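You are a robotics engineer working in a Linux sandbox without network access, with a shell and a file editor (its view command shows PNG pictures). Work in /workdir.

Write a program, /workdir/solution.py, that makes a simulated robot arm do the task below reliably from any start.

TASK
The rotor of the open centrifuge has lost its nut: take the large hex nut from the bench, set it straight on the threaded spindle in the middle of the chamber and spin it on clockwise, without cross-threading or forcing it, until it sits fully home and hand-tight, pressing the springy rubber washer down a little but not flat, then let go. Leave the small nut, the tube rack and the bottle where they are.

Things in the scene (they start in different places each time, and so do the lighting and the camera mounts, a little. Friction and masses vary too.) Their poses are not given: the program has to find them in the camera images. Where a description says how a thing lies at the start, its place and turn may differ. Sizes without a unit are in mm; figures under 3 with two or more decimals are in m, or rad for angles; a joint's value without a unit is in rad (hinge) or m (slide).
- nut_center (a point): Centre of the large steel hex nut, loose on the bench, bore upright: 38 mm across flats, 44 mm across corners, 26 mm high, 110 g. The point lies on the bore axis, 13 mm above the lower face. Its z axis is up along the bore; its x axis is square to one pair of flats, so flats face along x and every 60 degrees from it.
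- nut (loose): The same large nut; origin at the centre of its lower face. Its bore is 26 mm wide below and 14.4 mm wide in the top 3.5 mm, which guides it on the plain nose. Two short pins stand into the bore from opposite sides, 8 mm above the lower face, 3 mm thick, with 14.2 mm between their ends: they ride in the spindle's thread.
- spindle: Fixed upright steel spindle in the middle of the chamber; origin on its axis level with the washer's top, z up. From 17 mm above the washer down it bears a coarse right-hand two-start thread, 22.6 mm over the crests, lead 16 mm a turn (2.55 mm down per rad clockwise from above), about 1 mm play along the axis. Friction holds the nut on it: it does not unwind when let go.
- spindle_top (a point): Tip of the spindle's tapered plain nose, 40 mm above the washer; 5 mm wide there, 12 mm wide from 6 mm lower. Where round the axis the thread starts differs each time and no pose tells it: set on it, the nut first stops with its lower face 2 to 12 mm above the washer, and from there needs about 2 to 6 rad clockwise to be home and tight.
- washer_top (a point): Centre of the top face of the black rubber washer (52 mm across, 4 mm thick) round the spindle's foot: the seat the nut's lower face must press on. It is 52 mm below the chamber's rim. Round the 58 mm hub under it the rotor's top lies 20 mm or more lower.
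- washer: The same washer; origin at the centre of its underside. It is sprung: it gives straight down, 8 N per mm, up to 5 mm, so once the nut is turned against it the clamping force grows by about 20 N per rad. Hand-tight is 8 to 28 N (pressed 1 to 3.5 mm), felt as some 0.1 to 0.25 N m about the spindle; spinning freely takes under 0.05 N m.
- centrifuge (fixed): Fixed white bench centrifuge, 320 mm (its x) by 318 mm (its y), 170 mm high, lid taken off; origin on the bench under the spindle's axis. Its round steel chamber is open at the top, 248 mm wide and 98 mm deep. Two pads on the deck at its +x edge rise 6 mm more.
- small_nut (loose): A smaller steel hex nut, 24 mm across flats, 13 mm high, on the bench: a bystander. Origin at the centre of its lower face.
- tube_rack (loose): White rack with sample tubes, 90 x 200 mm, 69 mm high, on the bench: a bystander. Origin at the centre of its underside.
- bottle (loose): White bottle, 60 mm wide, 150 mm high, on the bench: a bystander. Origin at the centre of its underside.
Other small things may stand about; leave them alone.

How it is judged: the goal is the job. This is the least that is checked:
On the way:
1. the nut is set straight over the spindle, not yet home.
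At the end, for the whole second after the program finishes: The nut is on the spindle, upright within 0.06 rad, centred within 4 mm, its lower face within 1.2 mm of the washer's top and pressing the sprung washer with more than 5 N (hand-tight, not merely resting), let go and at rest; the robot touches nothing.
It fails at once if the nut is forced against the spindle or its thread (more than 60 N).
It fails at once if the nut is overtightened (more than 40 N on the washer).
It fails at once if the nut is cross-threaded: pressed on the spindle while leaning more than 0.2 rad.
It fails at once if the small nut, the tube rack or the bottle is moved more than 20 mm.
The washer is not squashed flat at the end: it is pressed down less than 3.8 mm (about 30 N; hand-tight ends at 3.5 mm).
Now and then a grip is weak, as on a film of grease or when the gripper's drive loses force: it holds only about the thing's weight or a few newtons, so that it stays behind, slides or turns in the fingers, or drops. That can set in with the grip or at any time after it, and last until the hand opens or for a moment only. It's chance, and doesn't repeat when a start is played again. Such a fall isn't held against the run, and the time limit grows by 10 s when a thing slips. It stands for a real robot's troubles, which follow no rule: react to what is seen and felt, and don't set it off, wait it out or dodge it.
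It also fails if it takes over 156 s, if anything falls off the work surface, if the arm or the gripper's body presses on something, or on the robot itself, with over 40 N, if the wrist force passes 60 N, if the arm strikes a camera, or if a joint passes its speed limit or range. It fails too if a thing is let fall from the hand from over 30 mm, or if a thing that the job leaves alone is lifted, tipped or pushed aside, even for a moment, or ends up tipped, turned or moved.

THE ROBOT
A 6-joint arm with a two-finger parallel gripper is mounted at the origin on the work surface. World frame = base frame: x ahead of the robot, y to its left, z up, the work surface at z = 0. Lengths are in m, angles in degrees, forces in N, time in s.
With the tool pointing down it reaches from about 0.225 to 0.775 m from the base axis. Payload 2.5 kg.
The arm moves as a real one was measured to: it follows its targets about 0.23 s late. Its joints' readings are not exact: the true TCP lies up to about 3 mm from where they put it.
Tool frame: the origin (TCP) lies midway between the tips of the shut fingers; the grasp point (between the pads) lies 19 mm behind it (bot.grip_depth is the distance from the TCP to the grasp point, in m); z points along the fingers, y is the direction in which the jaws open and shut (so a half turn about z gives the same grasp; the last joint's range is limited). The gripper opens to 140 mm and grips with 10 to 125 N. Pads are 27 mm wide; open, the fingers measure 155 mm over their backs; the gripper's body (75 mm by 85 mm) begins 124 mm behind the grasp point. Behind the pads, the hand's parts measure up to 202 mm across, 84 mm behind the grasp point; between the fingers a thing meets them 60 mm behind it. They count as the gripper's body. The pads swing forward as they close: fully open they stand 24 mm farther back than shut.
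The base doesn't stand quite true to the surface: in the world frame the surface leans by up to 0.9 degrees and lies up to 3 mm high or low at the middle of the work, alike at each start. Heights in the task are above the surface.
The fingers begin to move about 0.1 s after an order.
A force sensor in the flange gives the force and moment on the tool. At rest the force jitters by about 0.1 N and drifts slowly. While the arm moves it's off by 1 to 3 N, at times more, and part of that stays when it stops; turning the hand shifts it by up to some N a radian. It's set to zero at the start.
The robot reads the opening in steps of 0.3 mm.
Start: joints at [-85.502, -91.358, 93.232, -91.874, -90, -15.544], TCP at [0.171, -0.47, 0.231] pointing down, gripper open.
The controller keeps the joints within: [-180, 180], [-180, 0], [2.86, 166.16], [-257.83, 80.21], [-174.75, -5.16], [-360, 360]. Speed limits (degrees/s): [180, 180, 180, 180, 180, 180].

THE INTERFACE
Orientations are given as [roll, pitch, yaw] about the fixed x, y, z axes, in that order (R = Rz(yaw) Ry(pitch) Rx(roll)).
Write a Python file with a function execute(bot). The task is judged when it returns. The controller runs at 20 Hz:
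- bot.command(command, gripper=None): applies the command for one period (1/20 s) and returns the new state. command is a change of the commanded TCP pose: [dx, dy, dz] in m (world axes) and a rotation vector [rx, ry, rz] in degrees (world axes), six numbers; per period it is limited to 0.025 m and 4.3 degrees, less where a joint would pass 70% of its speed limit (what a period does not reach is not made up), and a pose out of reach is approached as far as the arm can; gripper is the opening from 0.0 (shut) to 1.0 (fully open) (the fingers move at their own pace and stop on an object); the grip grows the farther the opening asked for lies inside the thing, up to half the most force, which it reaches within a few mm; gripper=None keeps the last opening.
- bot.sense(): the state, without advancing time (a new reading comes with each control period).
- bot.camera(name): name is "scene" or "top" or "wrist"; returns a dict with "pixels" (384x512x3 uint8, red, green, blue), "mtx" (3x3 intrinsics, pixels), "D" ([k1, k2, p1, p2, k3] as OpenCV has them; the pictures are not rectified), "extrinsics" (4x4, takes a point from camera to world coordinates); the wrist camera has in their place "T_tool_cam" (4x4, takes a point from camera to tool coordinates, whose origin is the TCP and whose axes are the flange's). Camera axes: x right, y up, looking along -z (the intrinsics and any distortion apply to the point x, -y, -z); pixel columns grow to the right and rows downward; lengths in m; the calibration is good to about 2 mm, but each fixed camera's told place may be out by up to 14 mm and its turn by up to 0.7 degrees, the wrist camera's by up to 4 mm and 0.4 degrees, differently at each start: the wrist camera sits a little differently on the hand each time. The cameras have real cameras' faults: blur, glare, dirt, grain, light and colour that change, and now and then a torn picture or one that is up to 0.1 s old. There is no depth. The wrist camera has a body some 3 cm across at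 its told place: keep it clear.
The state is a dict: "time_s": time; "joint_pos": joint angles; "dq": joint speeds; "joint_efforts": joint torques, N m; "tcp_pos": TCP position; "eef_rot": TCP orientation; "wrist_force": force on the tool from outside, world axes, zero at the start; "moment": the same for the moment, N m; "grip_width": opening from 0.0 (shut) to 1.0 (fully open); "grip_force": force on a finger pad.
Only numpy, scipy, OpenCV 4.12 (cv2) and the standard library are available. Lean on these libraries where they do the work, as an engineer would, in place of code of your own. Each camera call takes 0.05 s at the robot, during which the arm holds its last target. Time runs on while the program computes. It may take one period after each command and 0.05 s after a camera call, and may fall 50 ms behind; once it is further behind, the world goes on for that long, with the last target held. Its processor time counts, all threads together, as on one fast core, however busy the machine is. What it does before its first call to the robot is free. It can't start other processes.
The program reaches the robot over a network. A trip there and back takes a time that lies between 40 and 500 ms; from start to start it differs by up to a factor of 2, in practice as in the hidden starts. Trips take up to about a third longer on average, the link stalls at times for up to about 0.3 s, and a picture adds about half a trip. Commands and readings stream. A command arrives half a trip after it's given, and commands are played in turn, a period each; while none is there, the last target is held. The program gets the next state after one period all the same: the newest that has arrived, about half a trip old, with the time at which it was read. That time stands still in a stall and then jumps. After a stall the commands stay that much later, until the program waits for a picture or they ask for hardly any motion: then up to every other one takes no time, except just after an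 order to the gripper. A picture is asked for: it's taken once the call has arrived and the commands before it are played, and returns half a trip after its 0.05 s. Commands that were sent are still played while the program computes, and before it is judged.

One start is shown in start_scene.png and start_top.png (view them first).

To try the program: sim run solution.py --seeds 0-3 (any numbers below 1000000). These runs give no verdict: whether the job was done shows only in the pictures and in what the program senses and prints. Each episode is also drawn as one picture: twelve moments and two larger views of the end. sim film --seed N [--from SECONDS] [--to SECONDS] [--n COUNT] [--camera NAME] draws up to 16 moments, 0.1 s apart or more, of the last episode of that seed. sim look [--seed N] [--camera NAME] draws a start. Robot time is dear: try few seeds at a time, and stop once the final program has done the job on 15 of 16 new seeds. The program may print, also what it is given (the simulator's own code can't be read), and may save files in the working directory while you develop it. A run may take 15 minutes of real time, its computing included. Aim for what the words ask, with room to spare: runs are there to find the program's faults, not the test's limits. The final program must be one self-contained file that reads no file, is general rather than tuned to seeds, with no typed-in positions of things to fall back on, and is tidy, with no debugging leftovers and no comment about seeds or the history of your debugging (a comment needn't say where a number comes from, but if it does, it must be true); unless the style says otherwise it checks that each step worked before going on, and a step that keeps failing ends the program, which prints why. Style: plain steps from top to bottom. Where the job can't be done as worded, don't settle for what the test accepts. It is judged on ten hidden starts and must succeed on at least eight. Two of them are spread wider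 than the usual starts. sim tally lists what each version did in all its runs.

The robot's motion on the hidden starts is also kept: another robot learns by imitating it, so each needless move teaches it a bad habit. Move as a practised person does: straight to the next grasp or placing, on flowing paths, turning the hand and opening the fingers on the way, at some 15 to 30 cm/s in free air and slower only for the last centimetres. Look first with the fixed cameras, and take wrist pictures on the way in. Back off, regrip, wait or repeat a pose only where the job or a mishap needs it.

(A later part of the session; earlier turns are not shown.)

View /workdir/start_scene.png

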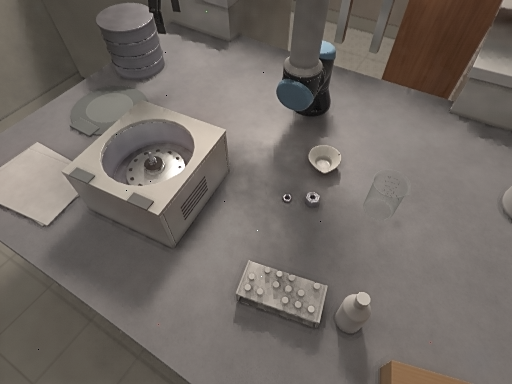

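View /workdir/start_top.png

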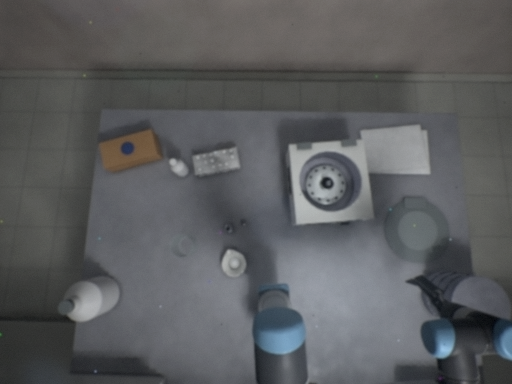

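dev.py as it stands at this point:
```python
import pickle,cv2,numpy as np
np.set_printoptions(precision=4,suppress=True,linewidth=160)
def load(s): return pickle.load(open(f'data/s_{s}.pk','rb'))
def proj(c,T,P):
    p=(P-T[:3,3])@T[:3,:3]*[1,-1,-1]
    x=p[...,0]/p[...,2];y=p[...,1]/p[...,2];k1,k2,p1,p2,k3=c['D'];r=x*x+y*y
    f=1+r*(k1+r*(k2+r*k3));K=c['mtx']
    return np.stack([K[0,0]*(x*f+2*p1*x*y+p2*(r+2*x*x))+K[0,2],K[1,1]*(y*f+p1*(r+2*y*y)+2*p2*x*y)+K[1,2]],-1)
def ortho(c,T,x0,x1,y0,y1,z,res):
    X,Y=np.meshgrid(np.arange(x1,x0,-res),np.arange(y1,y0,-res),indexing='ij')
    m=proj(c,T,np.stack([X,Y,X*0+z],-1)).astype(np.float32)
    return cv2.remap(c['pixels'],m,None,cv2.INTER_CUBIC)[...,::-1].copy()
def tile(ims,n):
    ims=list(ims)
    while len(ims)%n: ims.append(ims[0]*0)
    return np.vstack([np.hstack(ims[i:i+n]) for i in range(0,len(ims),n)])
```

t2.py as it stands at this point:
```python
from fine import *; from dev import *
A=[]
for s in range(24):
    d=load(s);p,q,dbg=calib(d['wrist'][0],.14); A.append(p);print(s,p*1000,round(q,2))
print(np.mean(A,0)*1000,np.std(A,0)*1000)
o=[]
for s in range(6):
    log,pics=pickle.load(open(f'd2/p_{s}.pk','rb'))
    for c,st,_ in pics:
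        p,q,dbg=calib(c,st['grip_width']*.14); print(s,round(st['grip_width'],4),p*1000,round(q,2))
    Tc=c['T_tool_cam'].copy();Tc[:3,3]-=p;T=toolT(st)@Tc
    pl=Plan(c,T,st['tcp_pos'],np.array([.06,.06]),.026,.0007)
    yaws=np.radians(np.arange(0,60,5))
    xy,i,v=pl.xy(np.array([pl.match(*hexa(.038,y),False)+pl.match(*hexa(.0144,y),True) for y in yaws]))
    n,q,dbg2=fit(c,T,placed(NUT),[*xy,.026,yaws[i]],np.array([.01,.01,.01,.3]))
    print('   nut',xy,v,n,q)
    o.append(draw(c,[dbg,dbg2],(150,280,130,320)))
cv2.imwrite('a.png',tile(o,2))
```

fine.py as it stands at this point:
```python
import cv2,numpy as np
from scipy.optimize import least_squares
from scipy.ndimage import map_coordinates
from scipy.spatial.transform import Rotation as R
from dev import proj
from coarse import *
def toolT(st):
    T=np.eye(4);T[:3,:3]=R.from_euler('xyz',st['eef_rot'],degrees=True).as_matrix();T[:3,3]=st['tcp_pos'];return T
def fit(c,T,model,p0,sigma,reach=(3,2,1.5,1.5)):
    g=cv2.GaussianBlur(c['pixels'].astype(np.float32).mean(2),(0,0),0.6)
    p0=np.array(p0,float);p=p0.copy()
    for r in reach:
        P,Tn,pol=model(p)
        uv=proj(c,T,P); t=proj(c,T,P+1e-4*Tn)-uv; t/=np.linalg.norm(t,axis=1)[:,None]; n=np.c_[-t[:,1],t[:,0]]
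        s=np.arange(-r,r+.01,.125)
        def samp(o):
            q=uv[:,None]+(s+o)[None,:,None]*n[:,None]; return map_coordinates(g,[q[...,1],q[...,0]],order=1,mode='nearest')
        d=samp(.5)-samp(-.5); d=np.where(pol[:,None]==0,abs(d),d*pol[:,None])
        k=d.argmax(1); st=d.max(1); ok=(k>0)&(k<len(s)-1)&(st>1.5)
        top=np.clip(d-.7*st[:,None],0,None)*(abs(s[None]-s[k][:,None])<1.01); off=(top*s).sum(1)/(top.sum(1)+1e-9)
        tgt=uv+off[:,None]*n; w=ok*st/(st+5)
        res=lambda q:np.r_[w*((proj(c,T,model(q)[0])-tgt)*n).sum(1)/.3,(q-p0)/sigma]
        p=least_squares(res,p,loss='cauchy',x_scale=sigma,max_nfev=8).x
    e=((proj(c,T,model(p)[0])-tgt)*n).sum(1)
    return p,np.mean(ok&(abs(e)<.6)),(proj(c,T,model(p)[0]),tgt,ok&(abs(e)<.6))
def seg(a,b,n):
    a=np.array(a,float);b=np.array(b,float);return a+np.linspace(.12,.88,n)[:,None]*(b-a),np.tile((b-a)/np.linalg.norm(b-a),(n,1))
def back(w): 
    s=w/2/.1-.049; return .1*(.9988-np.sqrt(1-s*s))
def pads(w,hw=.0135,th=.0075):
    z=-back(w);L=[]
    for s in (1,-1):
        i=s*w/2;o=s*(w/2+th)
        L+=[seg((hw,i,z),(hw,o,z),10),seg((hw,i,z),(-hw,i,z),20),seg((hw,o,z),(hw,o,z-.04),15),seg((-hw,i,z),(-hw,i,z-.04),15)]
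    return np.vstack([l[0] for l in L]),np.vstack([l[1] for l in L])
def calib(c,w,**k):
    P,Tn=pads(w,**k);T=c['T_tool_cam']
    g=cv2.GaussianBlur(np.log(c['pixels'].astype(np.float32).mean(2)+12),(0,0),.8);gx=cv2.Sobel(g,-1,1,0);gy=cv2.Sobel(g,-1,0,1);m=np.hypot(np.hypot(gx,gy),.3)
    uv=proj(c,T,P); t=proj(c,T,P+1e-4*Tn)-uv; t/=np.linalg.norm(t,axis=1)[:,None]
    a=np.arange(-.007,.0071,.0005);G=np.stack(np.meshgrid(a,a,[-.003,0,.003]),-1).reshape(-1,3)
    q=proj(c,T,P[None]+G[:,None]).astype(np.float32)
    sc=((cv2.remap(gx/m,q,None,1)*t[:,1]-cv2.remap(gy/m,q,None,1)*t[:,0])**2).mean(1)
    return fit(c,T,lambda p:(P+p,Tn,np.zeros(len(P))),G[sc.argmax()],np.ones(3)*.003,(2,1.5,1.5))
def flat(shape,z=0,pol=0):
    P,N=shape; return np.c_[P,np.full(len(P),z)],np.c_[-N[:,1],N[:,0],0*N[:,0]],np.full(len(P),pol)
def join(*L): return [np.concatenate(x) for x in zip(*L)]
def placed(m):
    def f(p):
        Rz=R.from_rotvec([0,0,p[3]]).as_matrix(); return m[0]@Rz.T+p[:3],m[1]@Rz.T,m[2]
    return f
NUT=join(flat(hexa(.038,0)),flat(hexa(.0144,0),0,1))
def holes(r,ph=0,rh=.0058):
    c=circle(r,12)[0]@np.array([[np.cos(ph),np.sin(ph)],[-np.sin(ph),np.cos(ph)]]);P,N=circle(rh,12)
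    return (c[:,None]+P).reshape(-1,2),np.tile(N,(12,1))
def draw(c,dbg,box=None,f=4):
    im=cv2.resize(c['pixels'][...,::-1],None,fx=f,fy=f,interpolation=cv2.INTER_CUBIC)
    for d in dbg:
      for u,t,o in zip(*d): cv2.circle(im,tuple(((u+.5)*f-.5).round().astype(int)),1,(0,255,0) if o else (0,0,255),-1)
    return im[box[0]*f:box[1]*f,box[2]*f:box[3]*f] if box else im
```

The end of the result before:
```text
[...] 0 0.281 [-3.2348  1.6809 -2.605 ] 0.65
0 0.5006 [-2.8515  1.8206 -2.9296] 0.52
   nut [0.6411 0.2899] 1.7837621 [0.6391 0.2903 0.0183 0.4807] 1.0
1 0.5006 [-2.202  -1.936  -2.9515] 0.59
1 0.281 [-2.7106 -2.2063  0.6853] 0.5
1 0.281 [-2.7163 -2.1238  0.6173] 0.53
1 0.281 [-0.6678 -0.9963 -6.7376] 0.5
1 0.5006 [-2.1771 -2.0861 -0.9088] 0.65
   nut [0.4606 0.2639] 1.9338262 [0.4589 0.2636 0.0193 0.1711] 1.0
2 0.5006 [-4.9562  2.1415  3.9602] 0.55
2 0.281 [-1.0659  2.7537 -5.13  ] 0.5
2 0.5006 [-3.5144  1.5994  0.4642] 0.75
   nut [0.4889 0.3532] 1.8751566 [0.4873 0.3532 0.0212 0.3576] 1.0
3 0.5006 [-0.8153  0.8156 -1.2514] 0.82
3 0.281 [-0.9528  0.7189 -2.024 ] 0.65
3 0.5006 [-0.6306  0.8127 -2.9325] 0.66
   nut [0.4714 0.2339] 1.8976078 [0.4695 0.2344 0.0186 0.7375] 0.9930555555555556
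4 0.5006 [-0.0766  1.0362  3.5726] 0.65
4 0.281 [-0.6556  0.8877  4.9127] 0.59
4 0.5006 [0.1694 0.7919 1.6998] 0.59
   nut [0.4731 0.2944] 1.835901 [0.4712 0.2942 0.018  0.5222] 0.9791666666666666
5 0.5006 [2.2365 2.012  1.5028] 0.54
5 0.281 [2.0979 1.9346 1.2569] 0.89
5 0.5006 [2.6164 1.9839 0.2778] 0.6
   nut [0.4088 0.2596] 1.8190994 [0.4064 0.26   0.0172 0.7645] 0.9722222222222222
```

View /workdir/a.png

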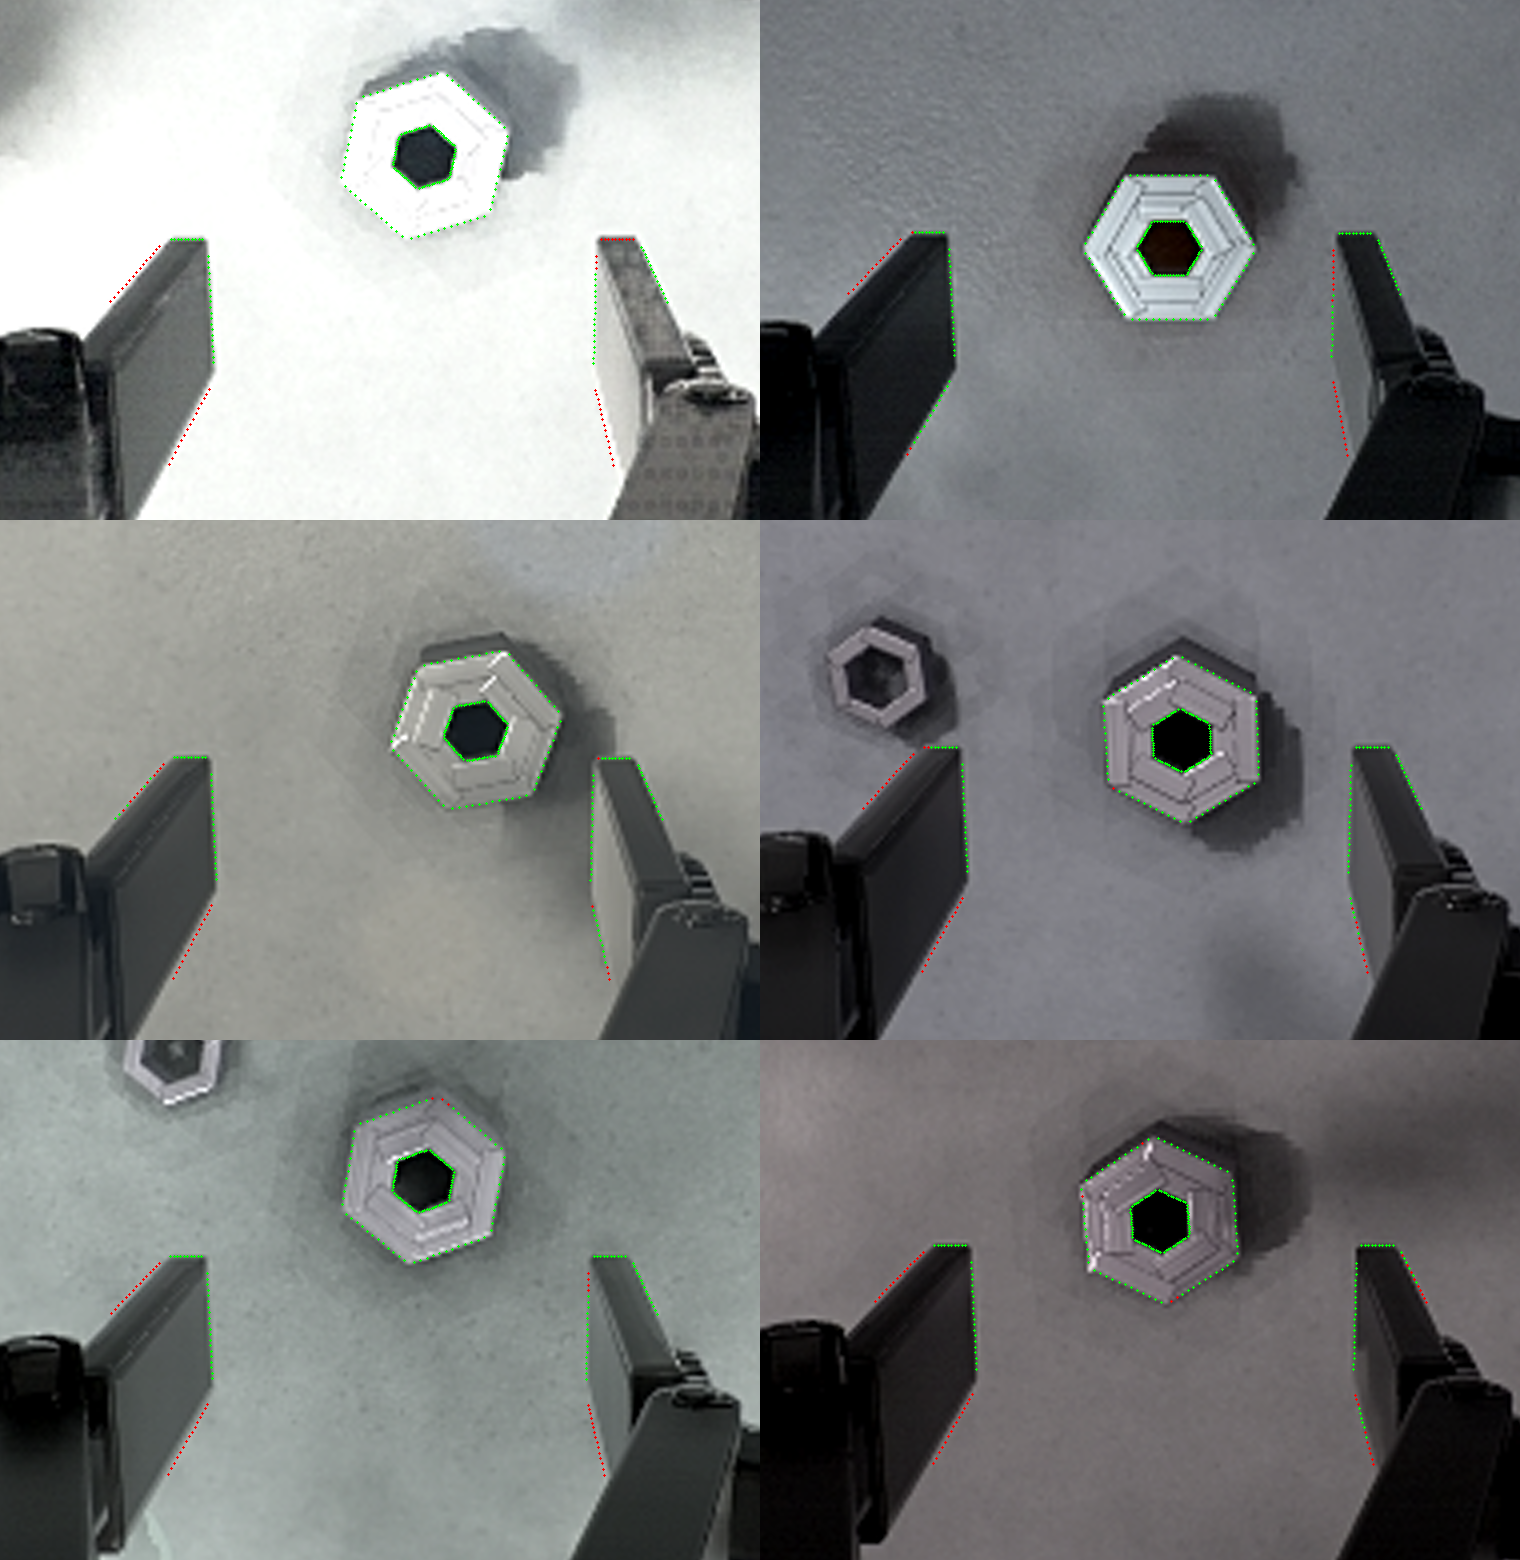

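```bash
cd /workdir; cat > t3.py <<'E'
from fine import *; from dev import *
def pads2(w,hw,th,dy,sl):
    z=-back(w);L=[]
    for s in (1,-1):
        i=s*(w/2+dy);o=s*(w/2+th)
        L+=[seg((hw,i,z),(hw,o,z),10),seg((hw,i,z),(-hw,i,z),20),seg((hw,o,z),(hw,o+s*sl,z-.04),15),seg((-hw,i,z),(-hw,i+s*sl,z-.04),15)]
    return np.vstack([l[0] for l in L]),np.vstack([l[1] for l in L])
def go(c,w):
    p,q,_=calib(c,w,hw=.013,th=.007)
    def m(p):
        P,T=pads2(w,*p[3:]); return P+p[:3],T,np.zeros(len(P))
    return fit(c,c['T_tool_cam'],m,[*p,.013,.007,0,0],np.array([.003]*3+[.002,.002,1e-5,.001]),(2,2,1.5,1.5))
A=[]
for s in range(24):
    p,q,_=go(load(s)['wrist'][0],.14); A.append(p);print(s,p*1000,round(q,2))
print(np.mean(A,0)*1000,np.std(A,0)*1000)
for s in range(6):
    log,pics=pickle.load(open(f'd2/p_{s}.pk','rb'))
    for c,st,_ in pics:
        p,q,dbg=go(c,st['grip_width']*.14); print(s,round(st['grip_width'],4),p*1000,round(q,2))
E
python3 t3.py
```

```text
0 [-2.2576  1.9901 -2.6875 13.0378  6.8349  0.      0.5947] 0.79
1 [-1.5903 -1.6572 -1.7703 12.9369  6.8293  0.      0.2053] 0.91
2 [-2.2076  1.9421 -1.0824 12.7858  6.2433  0.      0.0404] 0.98
3 [ 0.4409  1.1154 -3.8674 12.9697  6.3667  0.      0.257 ] 1.0
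4 [ 0.9713  1.2976  0.8763 12.9468  6.7544  0.      0.0569] 0.75
5 [ 3.3532  1.8619 -0.2871 12.908   6.5119  0.     -0.0536] 0.89
6 [-0.2932  2.1575 -4.2402 12.977   6.886   0.      0.2083] 0.92
7 [-0.3576  0.1295 -2.9864 12.9644  6.8114  0.      0.601 ] 0.72
8 [-0.5552 -0.262  -2.1998 12.9883  6.3999  0.     -0.2321] 1.0
9 [ 0.5814  2.7275 -2.0057 13.0623  6.5677  0.     -0.0483] 0.78
10 [-2.2121 -1.6444  0.5747 12.8936  7.0064 -0.      0.3561] 0.81
11 [-2.7066  2.4571  0.1025 12.9762  6.5306  0.     -0.1405] 1.0
12 [ 1.2244  0.4283 -3.6078 12.9403  6.8218  0.      0.149 ] 0.88
13 [ 0.7258  3.5561 -3.5604 12.6828  6.1599  0.     -0.3542] 0.96
14 [-1.0396  2.0444 -2.3984 12.7333  6.2901  0.      0.193 ] 0.95
15 [ 0.4703 -2.5308 -4.2536 12.9999  6.0348  0.      0.8066] 0.88
16 [-1.9861  0.4818 -2.9957 12.9654  6.5509  0.     -0.0141] 1.0
17 [ 2.7701  0.4287 -3.6408 12.832   6.7281  0.     -0.3166] 1.0
18 [-1.9971  1.419  -3.6433 12.9812  6.6802  0.     -0.1161] 0.98
19 [-0.2105 -1.1814 -1.0469 12.8143  6.5543  0.     -0.3516] 1.0
20 [-0.0557  1.0595 -2.9267 12.7931  7.1329 -0.      0.1671] 0.86
21 [ 1.7919  1.645  -2.8886 12.8054  6.3633  0.     -0.1494] 1.0
22 [-0.9639  1.9906 -0.5768 12.7927  6.6402  0.      0.1913] 0.82
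23 [-0.6061  1.7744 -4.8281 12.8312  6.2767  0.      0.0404] 1.0
[-0.2796  0.9679 -2.3309 12.9008  6.5823  0.      0.0871] [1.5755 1.4929 1.5777 0.0993 0.2726 0.     0.2927]
0 0.5006 [-2.5682  1.7868 -0.2538 12.7865  7.4884 -0.0001 -0.0227] 0.75
0 0.281 [-2.5158  2.0058 -3.3238 12.9632  7.0333  0.0001 -0.1615] 0.68
0 0.281 [-2.2179  2.1041 -3.8705 12.8237  6.9528  0.0001 -0.2174] 0.64
0 0.281 [-2.4181  2.0248 -3.6683 12.9566  7.0019  0.0001 -0.2002] 0.68
0 0.5006 [-1.5332  2.254  -4.6598 12.7671  6.5299  0.0001  0.081 ] 0.83
1 0.5006 [-0.8906 -1.946  -2.8736 12.1672  7.2983 -0.     -0.429 ] 0.72
1 0.281 [ 0.5211 -0.9854 -7.1473 12.495   6.5243  0.0002 -0.1967] 0.68
1 0.281 [ 1.0527 -0.8282 -7.9457 12.2136  6.6774  0.0002 -0.6451] 0.73
1 0.281 [ 0.4823 -0.9767 -7.2088 12.5612  6.5089  0.0002 -0.2116] 0.68
1 0.5006 [-1.0732 -1.4019 -3.5439 12.9422  6.4524  0.0001  0.1199] 0.82
2 0.5006 [-1.9995  1.8425  1.3214 11.3041  7.4801 -0.     -0.2668] 0.66
2 0.281 [-3.9104  1.5548  3.2385 12.512   7.6838 -0.0002 -0.2852] 0.67
2 0.5006 [-2.5469  1.6508  0.3197 12.6286  7.2696 -0.     -0.2596] 0.98
3 0.5006 [-0.3576  0.8114 -1.2077 13.0512  7.3137 -0.0001  0.2032] 0.85
3 0.281 [-0.643   0.7139 -1.9656 13.2038  6.4416 -0.      1.2937] 0.69
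3 0.5006 [ 0.1583  0.9375 -3.313  12.7588  7.1175 -0.     -0.0358] 0.97
4 0.5006 [ 1.7219  0.9664  3.3223 11.947   7.4703  0.     -0.8254] 0.81
4 0.281 [ 2.6389  1.3903 -1.9018 12.1312  6.451   0.0003  0.1157] 0.78
4 0.5006 [ 1.5634  1.19    0.1802 12.5443  6.6861  0.0001 -0.0568] 0.92
5 0.5006 [ 2.8223  2.2685  1.5408 12.6006  6.0826  0.      0.3161] 0.72
5 0.281 [ 3.1351  2.0895 -0.0878 12.9424  7.1412 -0.     -0.202 ] 0.98
5 0.5006 [ 3.495   2.0769  0.0099 12.7453  6.8263  0.     -0.0625] 1.0
```

```bash
cd /workdir; sed -i "s/g=cv2.GaussianBlur(c\['pixels'\].astype(np.float32).mean(2),(0,0),0.6)/g=cv2.GaussianBlur(((c['pixels'].astype(np.float32)\/255)**GAM).mean(2),(0,0),0.6)/; s/d=samp(.5)-samp(-.5); d=/d=samp(.5)-samp(-.5); d=d*255\/GAM\/(samp(0).mean(1,keepdims=True)+1e-4)**(1-1\/GAM); d=/; s/^def toolT/import os;GAM=float(os.environ.get('GAM',2.2))\ndef toolT/" fine.py; for g in 1.5 2.2; do GAM=$g python3 t3.py | tail -23; done;  GAM=2.2 python3 t2.py | grep nut
```

```text
[-0.2931  0.9671 -2.1542 12.9313  6.6258  0.      0.0645] [1.5763 1.4909 1.6011 0.095  0.2593 0.     0.2771]
0 0.5006 [-2.5461  1.7965 -0.3153 12.81    7.4732 -0.0001 -0.0315] 0.74
0 0.281 [-2.4937  2.0065 -3.5669 13.012   7.0194  0.0001 -0.1432] 0.68
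0 0.281 [-2.2036  2.1068 -3.9221 12.8274  6.9528  0.0001 -0.2186] 0.67
0 0.281 [-2.4116  2.0183 -3.8674 13.0135  7.0034  0.0001 -0.1751] 0.69
0 0.5006 [-1.6107  2.231  -4.325  12.8235  6.5531  0.0001  0.1159] 0.87
1 0.5006 [-0.8424 -1.9039 -3.0182 12.1593  7.2692  0.     -0.4878] 0.76
1 0.281 [ 0.595  -0.9087 -7.4069 12.4917  6.6352  0.0002 -0.3292] 0.74
1 0.281 [ 0.9025 -0.8641 -7.5216 12.2617  6.6986  0.0003 -0.5498] 0.82
1 0.281 [ 0.5851 -0.935  -7.3588 12.5325  6.5318  0.0002 -0.2669] 0.75
1 0.5006 [-1.0529 -1.3822 -3.398  13.0264  6.4271  0.0001  0.1178] 0.84
2 0.5006 [-2.0172  1.8412  1.3425 11.3128  7.4963 -0.     -0.256 ] 0.66
2 0.281 [-3.9071  1.5573  3.2894 12.5105  7.6693 -0.0002 -0.2698] 0.65
2 0.5006 [-2.549   1.6703  0.3598 12.6802  7.2494 -0.     -0.2478] 0.96
3 0.5006 [-0.3235  0.8201 -1.2179 13.0537  7.3003 -0.0001  0.1936] 0.85
3 0.281 [-0.6005  0.7186 -1.8361 13.3315  6.2981 -0.      1.328 ] 0.72
3 0.5006 [ 0.088   0.9397 -3.0858 12.7735  7.1653 -0.     -0.0272] 0.96
4 0.5006 [ 1.7513  0.9713  3.3262 11.9821  7.4507  0.     -0.8622] 0.8
4 0.281 [ 2.6452  1.3937 -1.7934 12.1439  6.4573  0.0003  0.1066] 0.79
4 0.5006 [ 1.5097  1.1939  0.2462 12.608   6.6969  0.0001 -0.0514] 0.92
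5 0.5006 [ 2.7853  2.2158  1.5247 12.6732  5.87    0.      0.5649] 0.71
5 0.281 [ 3.2103  2.083   0.0935 12.8866  7.1988 -0.     -0.2603] 0.98
5 0.5006 [ 3.4594  2.0722  0.191  12.8088  6.8537  0.     -0.0587] 1.0
[-0.3069  0.9686 -1.9825 12.9621  6.6745  0.      0.0299] [1.5622 1.4974 1.6525 0.0955 0.2624 0.     0.251 ]
0 0.5006 [-2.5192  1.7982 -0.3246 12.8637  7.4554 -0.0001 -0.0419] 0.73
0 0.281 [-2.4425  2.0188 -3.8052 13.0321  7.0079  0.0001 -0.1383] 0.72
0 0.281 [-2.1747  2.106  -4.089  12.8493  6.9459  0.0001 -0.2167] 0.69
0 0.281 [-2.383   2.0154 -4.1282 13.0589  6.9869  0.0001 -0.1446] 0.71
0 0.5006 [-1.6402  2.2223 -4.0074 12.9027  6.5396  0.0001  0.1379] 0.98
1 0.5006 [-0.7985 -1.8609 -3.1598 12.1683  7.2523  0.     -0.5564] 0.78
1 0.281 [ 0.5223 -0.8812 -7.1609 12.4838  6.8198  0.0002 -0.3974] 0.76
1 0.281 [ 0.8024 -0.8745 -7.2706 12.32    6.7287  0.0002 -0.5056] 0.86
1 0.281 [ 0.4912 -0.8926 -7.118  12.5161  6.7752  0.0001 -0.3748] 0.75
1 0.5006 [-1.1315 -1.3977 -3.0151 13.1026  6.4617  0.0001  0.1551] 0.86
2 0.5006 [-2.022   1.8501  1.3677 11.31    7.5164 -0.     -0.2646] 0.66
2 0.281 [-3.9405  1.5725  3.1885 12.5881  7.5625 -0.0002 -0.1223] 0.67
2 0.5006 [-2.5703  1.6869  0.4285 12.7264  7.2535 -0.     -0.2392] 0.95
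3 0.5006 [-0.2913  0.8329 -1.2728 13.0428  7.3029 -0.0001  0.1721] 0.85
3 0.281 [-0.4782  0.7426 -1.7231 13.3759  6.2374 -0.0001  1.2742] 0.78
3 0.5006 [ 0.0105  0.9376 -2.8171 12.7962  7.2259 -0.     -0.0148] 0.91
4 0.5006 [ 1.7568  0.9554  3.4225 12.1285  7.2871  0.     -0.8347] 0.87
4 0.281 [ 2.6522  1.4001 -1.5435 12.2267  6.4094  0.0003  0.1525] 0.78
4 0.5006 [ 1.4084  1.185   0.4335 12.6811  6.7302  0.0001 -0.0256] 0.93
5 0.5006 [ 2.8637  2.2368  1.5958 12.6139  6.1402 -0.      0.3435] 0.71
5 0.281 [ 3.2473  2.0708  0.2324 12.8628  7.2683 -0.0001 -0.3037] 0.97
5 0.5006 [ 3.4172  2.0653  0.414  12.8687  6.8986  0.     -0.0632] 1.0
   nut [0.6411 0.2899] 1.794343 [0.6391 0.2903 0.0194 0.4804] 0.9791666666666666
   nut [0.4606 0.2639] 1.9472808 [0.4587 0.2637 0.0191 0.171 ] 0.9722222222222222
   nut [0.4889 0.3532] 1.8825299 [0.4873 0.3532 0.0218 0.3585] 0.9861111111111112
   nut [0.4714 0.2339] 1.8988637 [0.4694 0.2345 0.0183 0.7328] 0.9236111111111112
   nut [0.4731 0.2944] 1.8361286 [0.4712 0.2942 0.0184 0.5239] 0.9722222222222222
   nut [0.4088 0.2596] 1.8246856 [0.4064 0.26   0.0177 0.7674] 0.9583333333333334
```

```bash
cd /workdir; sed -i 's/def pads(w,hw=.0135,th=.0075)/def pads(w,hw=.0129,th=.0068)/' fine.py; cat > probe2.py <<'E'
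import sys; sys.path.insert(0,'/workdir')
import pickle,numpy as np
from fine import *
def execute(bot):
    seed=int(open('seed.txt').read())
    (cs,ct),l=pickle.load(open('coarse.pk','rb'))[seed]
    log=[];pics=[];marks=[]
    s=bot.sense(); cur=np.r_[s['tcp_pos'],s['eef_rot'][2]]
    def step(p,g=None):
        nonlocal cur
        d=p-cur; s=bot.command([*d[:3],0,0,d[3]],g); cur=p.copy(); log.append((p.copy(),s,g)); return s
    def move(p,T,g=None):
        a=cur.copy(); n=int(T*20)
        for k in range(1,n+1):
            u=k/n; step(a+(np.array(p)-a)*(10*u**3-15*u**4+6*u**5),g)
    def wait(n,g=None):
        for _ in range(n): s=step(cur,g)
        return s
    def pic():
        wait(8)
        c=bot.camera('wrist'); pics.append((c,bot.sense(),len(log))); return pics[-1][:2]
    def mark(m): marks.append((m,len(log)))
    cc=cs[0];n=l[0]
    move([*n[:2],0.23,10],3.5,0.5)
    move([*n[:2],0.10,10],1); c,st=pic()
    p,q,dbg=calib(c,.07)
    Tc=c['T_tool_cam'].copy();Tc[:3,3]-=p;T=toolT(st)@Tc
    pl=Plan(c,T,st['tcp_pos'],np.array([.06,.06]),.02,.0007)
    yaws=np.radians(np.arange(0,60,5))
    xy,i,v=pl.xy(np.array([pl.match(*hexa(.038,y),False)+pl.match(*hexa(.0144,y),True) for y in yaws]))
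    n,q,dbg2=fit(c,T,placed(NUT),[*xy,.026,yaws[i]],np.array([.01,.01,.01,.3]))
    print(p,n,q)
    yaw=(np.degrees(n[3])+90+20)%60-20
    move([*n[:2],n[2]+.02,yaw],1.2,.4); move([*n[:2],n[2]-.015,yaw],.8)
    mark('close')
    wait(12,.29)
    for w in (38,37.5,37,36.5,36,35,34,32,28,37):
        s=wait(22,w/140); print(w,round(s['grip_width']*140,2),round(s['grip_force'],1))
    mark('press')
    move(cur+[0,0,.002,0],.5); f0=wait(20)['wrist_force']
    for k in range(90):
        s=step(cur+[0,0,-.00005,0])
        if (s['wrist_force']-f0)[2]>20: break
    wait(20); move(cur+[0,0,.004,0],2); wait(15)
    mark('go'); pic()
    move([*cur[:2],.21,cur[3]],1.2,36/140)
    for k,y in enumerate((10,100,190,280)):
        a=np.radians(y); move([cc[0]-.02*np.cos(a),cc[1]-.02*np.sin(a),.195,y],2.5); pic()
    pickle.dump((log,pics,marks),open(f'd2/q_{seed}.pk','wb'))
E
for s in 1 3; do echo $s > seed.txt; sim run probe2.py --seeds $s; done
python3 -c "
from dev import *
o=[]
for s in (1,3):
    log,p,m=pickle.load(open(f'd2/q_{s}.pk','rb')); o+=[x[0]['pixels'][...,::-1] for x in p]
    for c,st,g in log[m[1][1]+20:m[2][1]:4]: print(round(st['time_s'],2),(c[2]*1000).round(2),(st['tcp_pos']*1000).round(2),st['wrist_force'].round(1),st['moment'].round(3),round(st['grip_force'],1),round(st['grip_width']*140,1))
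cv2.imwrite('a.png',tile(o,3))
"
```

View /workdir/a.png

```text
seed 1: ran (47.76 s, 0.17 s of it while the program computed)
  peaks (forces smoothed over 0.04 s; joint_speed as a share of its limit): {'wrist_N': 30.11, 'joint_speed': 0.4}
  printed:
    [-0.0012 -0.0015 -0.0025] [0.4577 0.2641 0.0177 0.1719] 0.9444444444444444
    38 37.95 1.0
    37.5 37.67 6.3
    37 37.4 12.3
    36.5 37.12 18.3
    36 36.84 24.4
    35 36.29 36.5
    34 35.73 48.5
    32 35.18 62.0
    28 35.18 62.0
    37 37.12 18.7
seed 1 drawn, picture: /workdir/pics/film_31_1.png
1 run
seed 3: ran (46.86 s, 0.17 s of it while the program computed)
  peaks (forces smoothed over 0.04 s; joint_speed as a share of its limit): {'wrist_N': 28.34, 'joint_speed': 0.38}
  printed:
    [ 0.0003  0.001  -0.0033] [0.4685 0.2345 0.0171 0.73  ] 0.9375
    38 37.95 0.9
    37.5 37.67 6.3
    37 37.4 12.4
    36.5 37.12 18.5
    36 36.84 24.6
    35 36.29 36.8
    34 35.73 49.0
    32 35.18 62.0
    28 35.18 62.0
    37 37.12 18.9
seed 3 drawn, picture: /workdir/pics/film_32_3.png
1 run
20.31 4.7 [457.58 264.04   3.64] [-0.3  8.4 -1.4] [0.026 0.017 0.13 ] 18.4 37.1
20.52 4.7 [457.61 264.05   4.41] [ 0.1  8.4 -1.2] [0.037 0.018 0.132] 18.4 37.1
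20.74 4.7 [457.58 264.04   4.58] [-0.   8.2 -1. ] [0.04  0.008 0.139] 18.4 37.1
20.93 4.55 [457.58 264.04   4.61] [-0.   8.1 -1. ] [0.039 0.018 0.13 ] 18.4 37.1
21.12 4.35 [457.58 264.04   4.61] [-0.1  8.  -1.2] [0.034 0.008 0.124] 18.4 37.1
21.32 4.15 [457.58 264.04   4.61] [-0.   8.1 -1.1] [0.035 0.02  0.122] 18.4 37.1
21.54 3.95 [457.58 264.04   4.6 ] [-0.   8.1 -1. ] [0.03  0.006 0.125] 18.4 37.1
21.68 3.75 [457.59 264.04   4.52] [-0.1  8.1 -1.1] [0.037 0.006 0.12 ] 18.4 37.1
21.89 3.55 [457.58 264.04   4.3 ] [-0.1  8.2 -1.1] [0.028 0.009 0.13 ] 18.4 37.1
22.15 3.35 [457.58 264.04   4.07] [-0.2  8.3 -0.9] [0.022 0.01  0.121] 18.4 37.1
22.34 3.15 [457.58 264.04   3.86] [-0.   8.3 -0.9] [0.035 0.02  0.126] 18.4 37.1
22.54 2.95 [457.58 264.04   3.65] [-0.1  8.5 -0.7] [0.036 0.014 0.138] 18.4 37.1
22.74 2.75 [457.58 264.03   3.45] [-0.1  8.2 -0.9] [0.033 0.017 0.133] 18.4 37.1
22.94 2.55 [457.58 264.04   3.25] [ 0.1  8.7 -0.8] [0.045 0.006 0.13 ] 18.4 37.1
23.12 2.35 [457.58 264.04   3.08] [-0.2  8.6 -0.6] [0.047 0.015 0.119] 18.4 37.1
23.29 2.15 [457.58 264.04   2.92] [ 0.   8.5 -0.6] [0.043 0.012 0.132] 18.4 37.1
23.52 1.95 [457.69 264.06   2.87] [-0.7  8.5  2.1] [-0.036  0.18   0.13 ] 18.7 37.1
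23.75 1.75 [457.82 264.11   2.83] [-1.4  8.3  5.3] [-0.114  0.454  0.128] 18.9 37.1
23.94 1.55 [457.94 264.15   2.79] [-1.7  8.   8. ] [-0.179  0.672  0.116] 19.2 37.1
24.13 1.35 [458.06 264.18   2.76] [-2.6  7.6 10.7] [-0.228  0.879  0.129] 19.4 37.1
24.27 1.15 [458.12 264.2    2.74] [-3.   7.6 12.5] [-0.253  1.008  0.121] 19.5 37.1
24.39 0.95 [458.18 264.23   2.72] [-3.6  7.5 13.9] [-0.289  1.143  0.13 ] 19.6 37.1
24.72 0.75 [458.43 264.31   2.66] [-4.5  7.4 19.2] [-0.403  1.552  0.132] 20.0 37.1
24.94 0.75 [458.56 264.35   2.62] [-5.1  6.9 22.3] [-0.464  1.793  0.133] 20.3 37.1
25.15 0.75 [458.68 264.39   2.59] [-5.8  6.6 25.3] [-0.517  2.001  0.13 ] 20.5 37.1
25.32 0.75 [458.79 264.43   2.56] [-6.   6.5 27.6] [-0.558  2.165  0.122] 20.7 37.1
25.53 0.75 [458.88 264.46   2.54] [-6.3  6.5 28.9] [-0.585  2.274  0.121] 20.8 37.1
25.73 0.75 [458.89 264.46   2.54] [-6.6  6.6 29.5] [-0.616  2.329  0.12 ] 20.8 37.1
25.92 0.79 [458.89 264.46   2.54] [-6.6  6.4 29.4] [-0.62   2.335  0.121] 20.8 37.1
26.09 0.99 [458.89 264.46   2.54] [-6.7  6.4 29.6] [-0.608  2.353  0.132] 20.8 37.1
26.22 1.41 [458.89 264.47   2.54] [-6.7  6.4 29.5] [-0.6    2.341  0.111] 20.8 37.1
26.47 2.02 [458.89 264.46   2.54] [-6.7  6.5 29.3] [-0.618  2.35   0.132] 20.8 37.1
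26.7 2.75 [458.89 264.46   2.55] [-6.3  6.6 28.7] [-0.568  2.231  0.127] 20.8 37.1
26.83 3.48 [458.88 264.46   2.57] [-5.3  7.  26.2] [-0.443  1.87   0.134] 20.6 37.1
27.03 4.1 [458.85 264.46   2.64] [-1.7  8.4 18.6] [-0.03   0.678  0.15 ] 19.9 37.1
27.32 4.52 [458.54 264.32   2.77] [1.6 9.2 6.8] [ 0.232 -0.449  0.119] 18.8 37.1
27.54 4.72 [457.86 264.1    2.86] [0.5 8.6 0.3] [ 0.05  -0.074  0.134] 18.2 37.1
27.73 4.75 [457.59 264.03   3.25] [-0.2  8.4 -1. ] [0.036 0.008 0.135] 18.1 37.1
27.93 4.75 [457.58 264.04   3.87] [ 0.   8.8 -1.1] [0.032 0.013 0.124] 18.1 37.1
28.09 4.75 [457.59 264.04   4.25] [ 0.1  8.6 -1. ] [0.035 0.013 0.128] 18.1 37.1
28.3 4.75 [457.59 264.04   4.52] [ 0.3  8.6 -1.2] [0.037 0.021 0.13 ] 18.1 37.1
20.19 4.05 [468.41 234.44   3.64] [-2.  -0.  -1.3] [ 0.002  0.049 -0.009] 18.6 37.1
20.42 4.05 [468.4  234.44   3.92] [-2.2 -0.  -1.7] [-0.008  0.053  0.003] 18.6 37.1
20.62 4.05 [468.4  234.44   3.96] [-2.2  0.1 -1.7] [-0.008  0.041  0.001] 18.6 37.1
20.82 3.9 [468.4  234.44   3.97] [-2.2  0.2 -1.3] [0.012 0.044 0.009] 18.6 37.1
21.02 3.7 [468.4  234.44   3.97] [-2.4  0.2 -1.8] [-0.005  0.042 -0.002] 18.6 37.1
21.15 3.5 [468.4  234.44   3.97] [-2.2 -0.  -1.6] [-0.01   0.05  -0.001] 18.6 37.1
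21.38 3.3 [468.4  234.44   3.88] [-2.1 -0.  -1.5] [-0.009  0.045  0.008] 18.6 37.1
21.57 3.1 [468.4  234.44   3.73] [-2.1 -0.2 -1.4] [-0.015  0.053  0.009] 18.6 37.1
21.77 2.9 [468.4  234.44   3.53] [-2.1 -0.  -1.2] [-0.005  0.028 -0.009] 18.6 37.1
21.96 2.7 [468.4  234.44   3.34] [-2.1 -0.1 -1.5] [-0.004  0.033 -0.011] 18.6 37.1
22.16 2.5 [468.4  234.44   3.14] [-2.  -0.1 -1.6] [-0.011  0.029 -0.002] 18.6 37.1
22.4 2.3 [468.4  234.44   2.91] [-2.1  0.1 -1.3] [-0.009  0.041 -0.001] 18.6 37.1
22.6 2.1 [468.4  234.44   2.72] [-2.  -0.  -1.1] [-0.017  0.048 -0.015] 18.6 37.1
22.76 1.9 [468.4  234.44   2.54] [-1.8  0.1 -1.1] [-0.026  0.026  0.005] 18.6 37.1
22.94 1.7 [468.4  234.44   2.37] [-1.8  0.2 -0.9] [-0.002  0.038  0.001] 18.6 37.1
23.21 1.5 [468.51 234.47   2.21] [-2.1  0.   1.6] [-0.027  0.169  0.004] 18.9 37.1
23.39 1.3 [468.62 234.5    2.19] [-2.4 -0.1  3.6] [-0.075  0.346 -0.006] 19.0 37.1
23.57 1.1 [468.72 234.52   2.16] [-3.  -0.2  5.5] [-0.106  0.479 -0.001] 19.2 37.1
23.75 0.9 [468.86 234.55   2.13] [-3.6 -0.1  8.4] [-0.154  0.656 -0.003] 19.4 37.1
23.96 0.7 [468.96 234.58   2.1 ] [-4.1 -0.4 10.5] [-0.175  0.789 -0.001] 19.6 37.1
24.17 0.5 [469.1  234.61   2.07] [-4.6 -0.7 13.4] [-0.233  0.997  0.006] 19.8 37.1
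24.38 0.3 [469.25 234.65   2.03] [-5.4 -0.3 16.5] [-0.267  1.178  0.006] 20.0 37.1
24.61 0.15 [469.4  234.68   1.99] [-6.  -0.6 19.5] [-0.334  1.384  0.006] 20.3 37.1
24.73 0.15 [469.5  234.7    1.97] [-6.3 -0.9 21.4] [-0.369  1.496  0.004] 20.4 37.1
24.94 0.15 [469.64 234.73   1.94] [-6.8 -0.9 24. ] [-0.405  1.684 -0.007] 20.6 37.1
25.18 0.15 [469.78 234.76   1.91] [-7.6 -0.8 26.5] [-0.45   1.849 -0.002] 20.8 37.1
25.42 0.15 [469.8  234.77   1.9 ] [-7.6 -1.  27.2] [-0.474  1.945 -0.012] 20.9 37.1
25.61 0.15 [469.81 234.77   1.9 ] [-7.8 -1.  27.4] [-0.481  1.967 -0.005] 20.9 37.1
25.79 0.22 [469.81 234.77   1.9 ] [-7.7 -1.  27.6] [-0.47   1.956 -0.001] 20.9 37.1
26.02 0.47 [469.81 234.77   1.9 ] [-7.8 -1.  27.4] [-0.481  1.954 -0.001] 20.9 37.1
26.21 0.94 [469.81 234.77   1.9 ] [-7.8 -0.9 27.5] [-0.472  1.948 -0.011] 20.9 37.1
26.29 1.6 [469.81 234.77   1.9 ] [-7.7 -0.8 27.1] [-0.473  1.917 -0.011] 20.9 37.1
26.57 2.34 [469.79 234.77   1.95] [-5.1 -0.2 21.9] [-0.242  1.121  0.003] 20.5 37.1
26.82 3.05 [469.73 234.75   2.04] [-0.   1.2 11.5] [ 0.233 -0.497  0.003] 19.5 37.1
26.99 3.63 [469.36 234.65   2.11] [-0.2  0.5  6.8] [ 0.102 -0.354  0.009] 19.1 37.1
27.19 3.99 [468.7  234.49   2.21] [-1.7 -0.1  0. ] [ 0.016 -0.025  0.   ] 18.5 37.1
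27.4 4.14 [468.4  234.44   2.66] [-1.8  0.  -1.7] [-0.004  0.041 -0.   ] 18.4 37.1
27.59 4.15 [468.4  234.44   3.25] [-1.9 -0.2 -2. ] [-0.005  0.05  -0.014] 18.4 37.1
27.81 4.15 [468.4  234.44   3.73] [-2.1 -0.4 -1.8] [-0.011  0.044 -0.002] 18.4 37.1
28.02 4.15 [468.4  234.44   3.97] [-2.  -0.6 -1.5] [-0.012  0.049  0.006] 18.4 37.1
28.22 4.15 [468.39 234.44   4.04] [-2.  -0.3 -1.5] [-0.009  0.042 -0.013] 18.4 37.1
```

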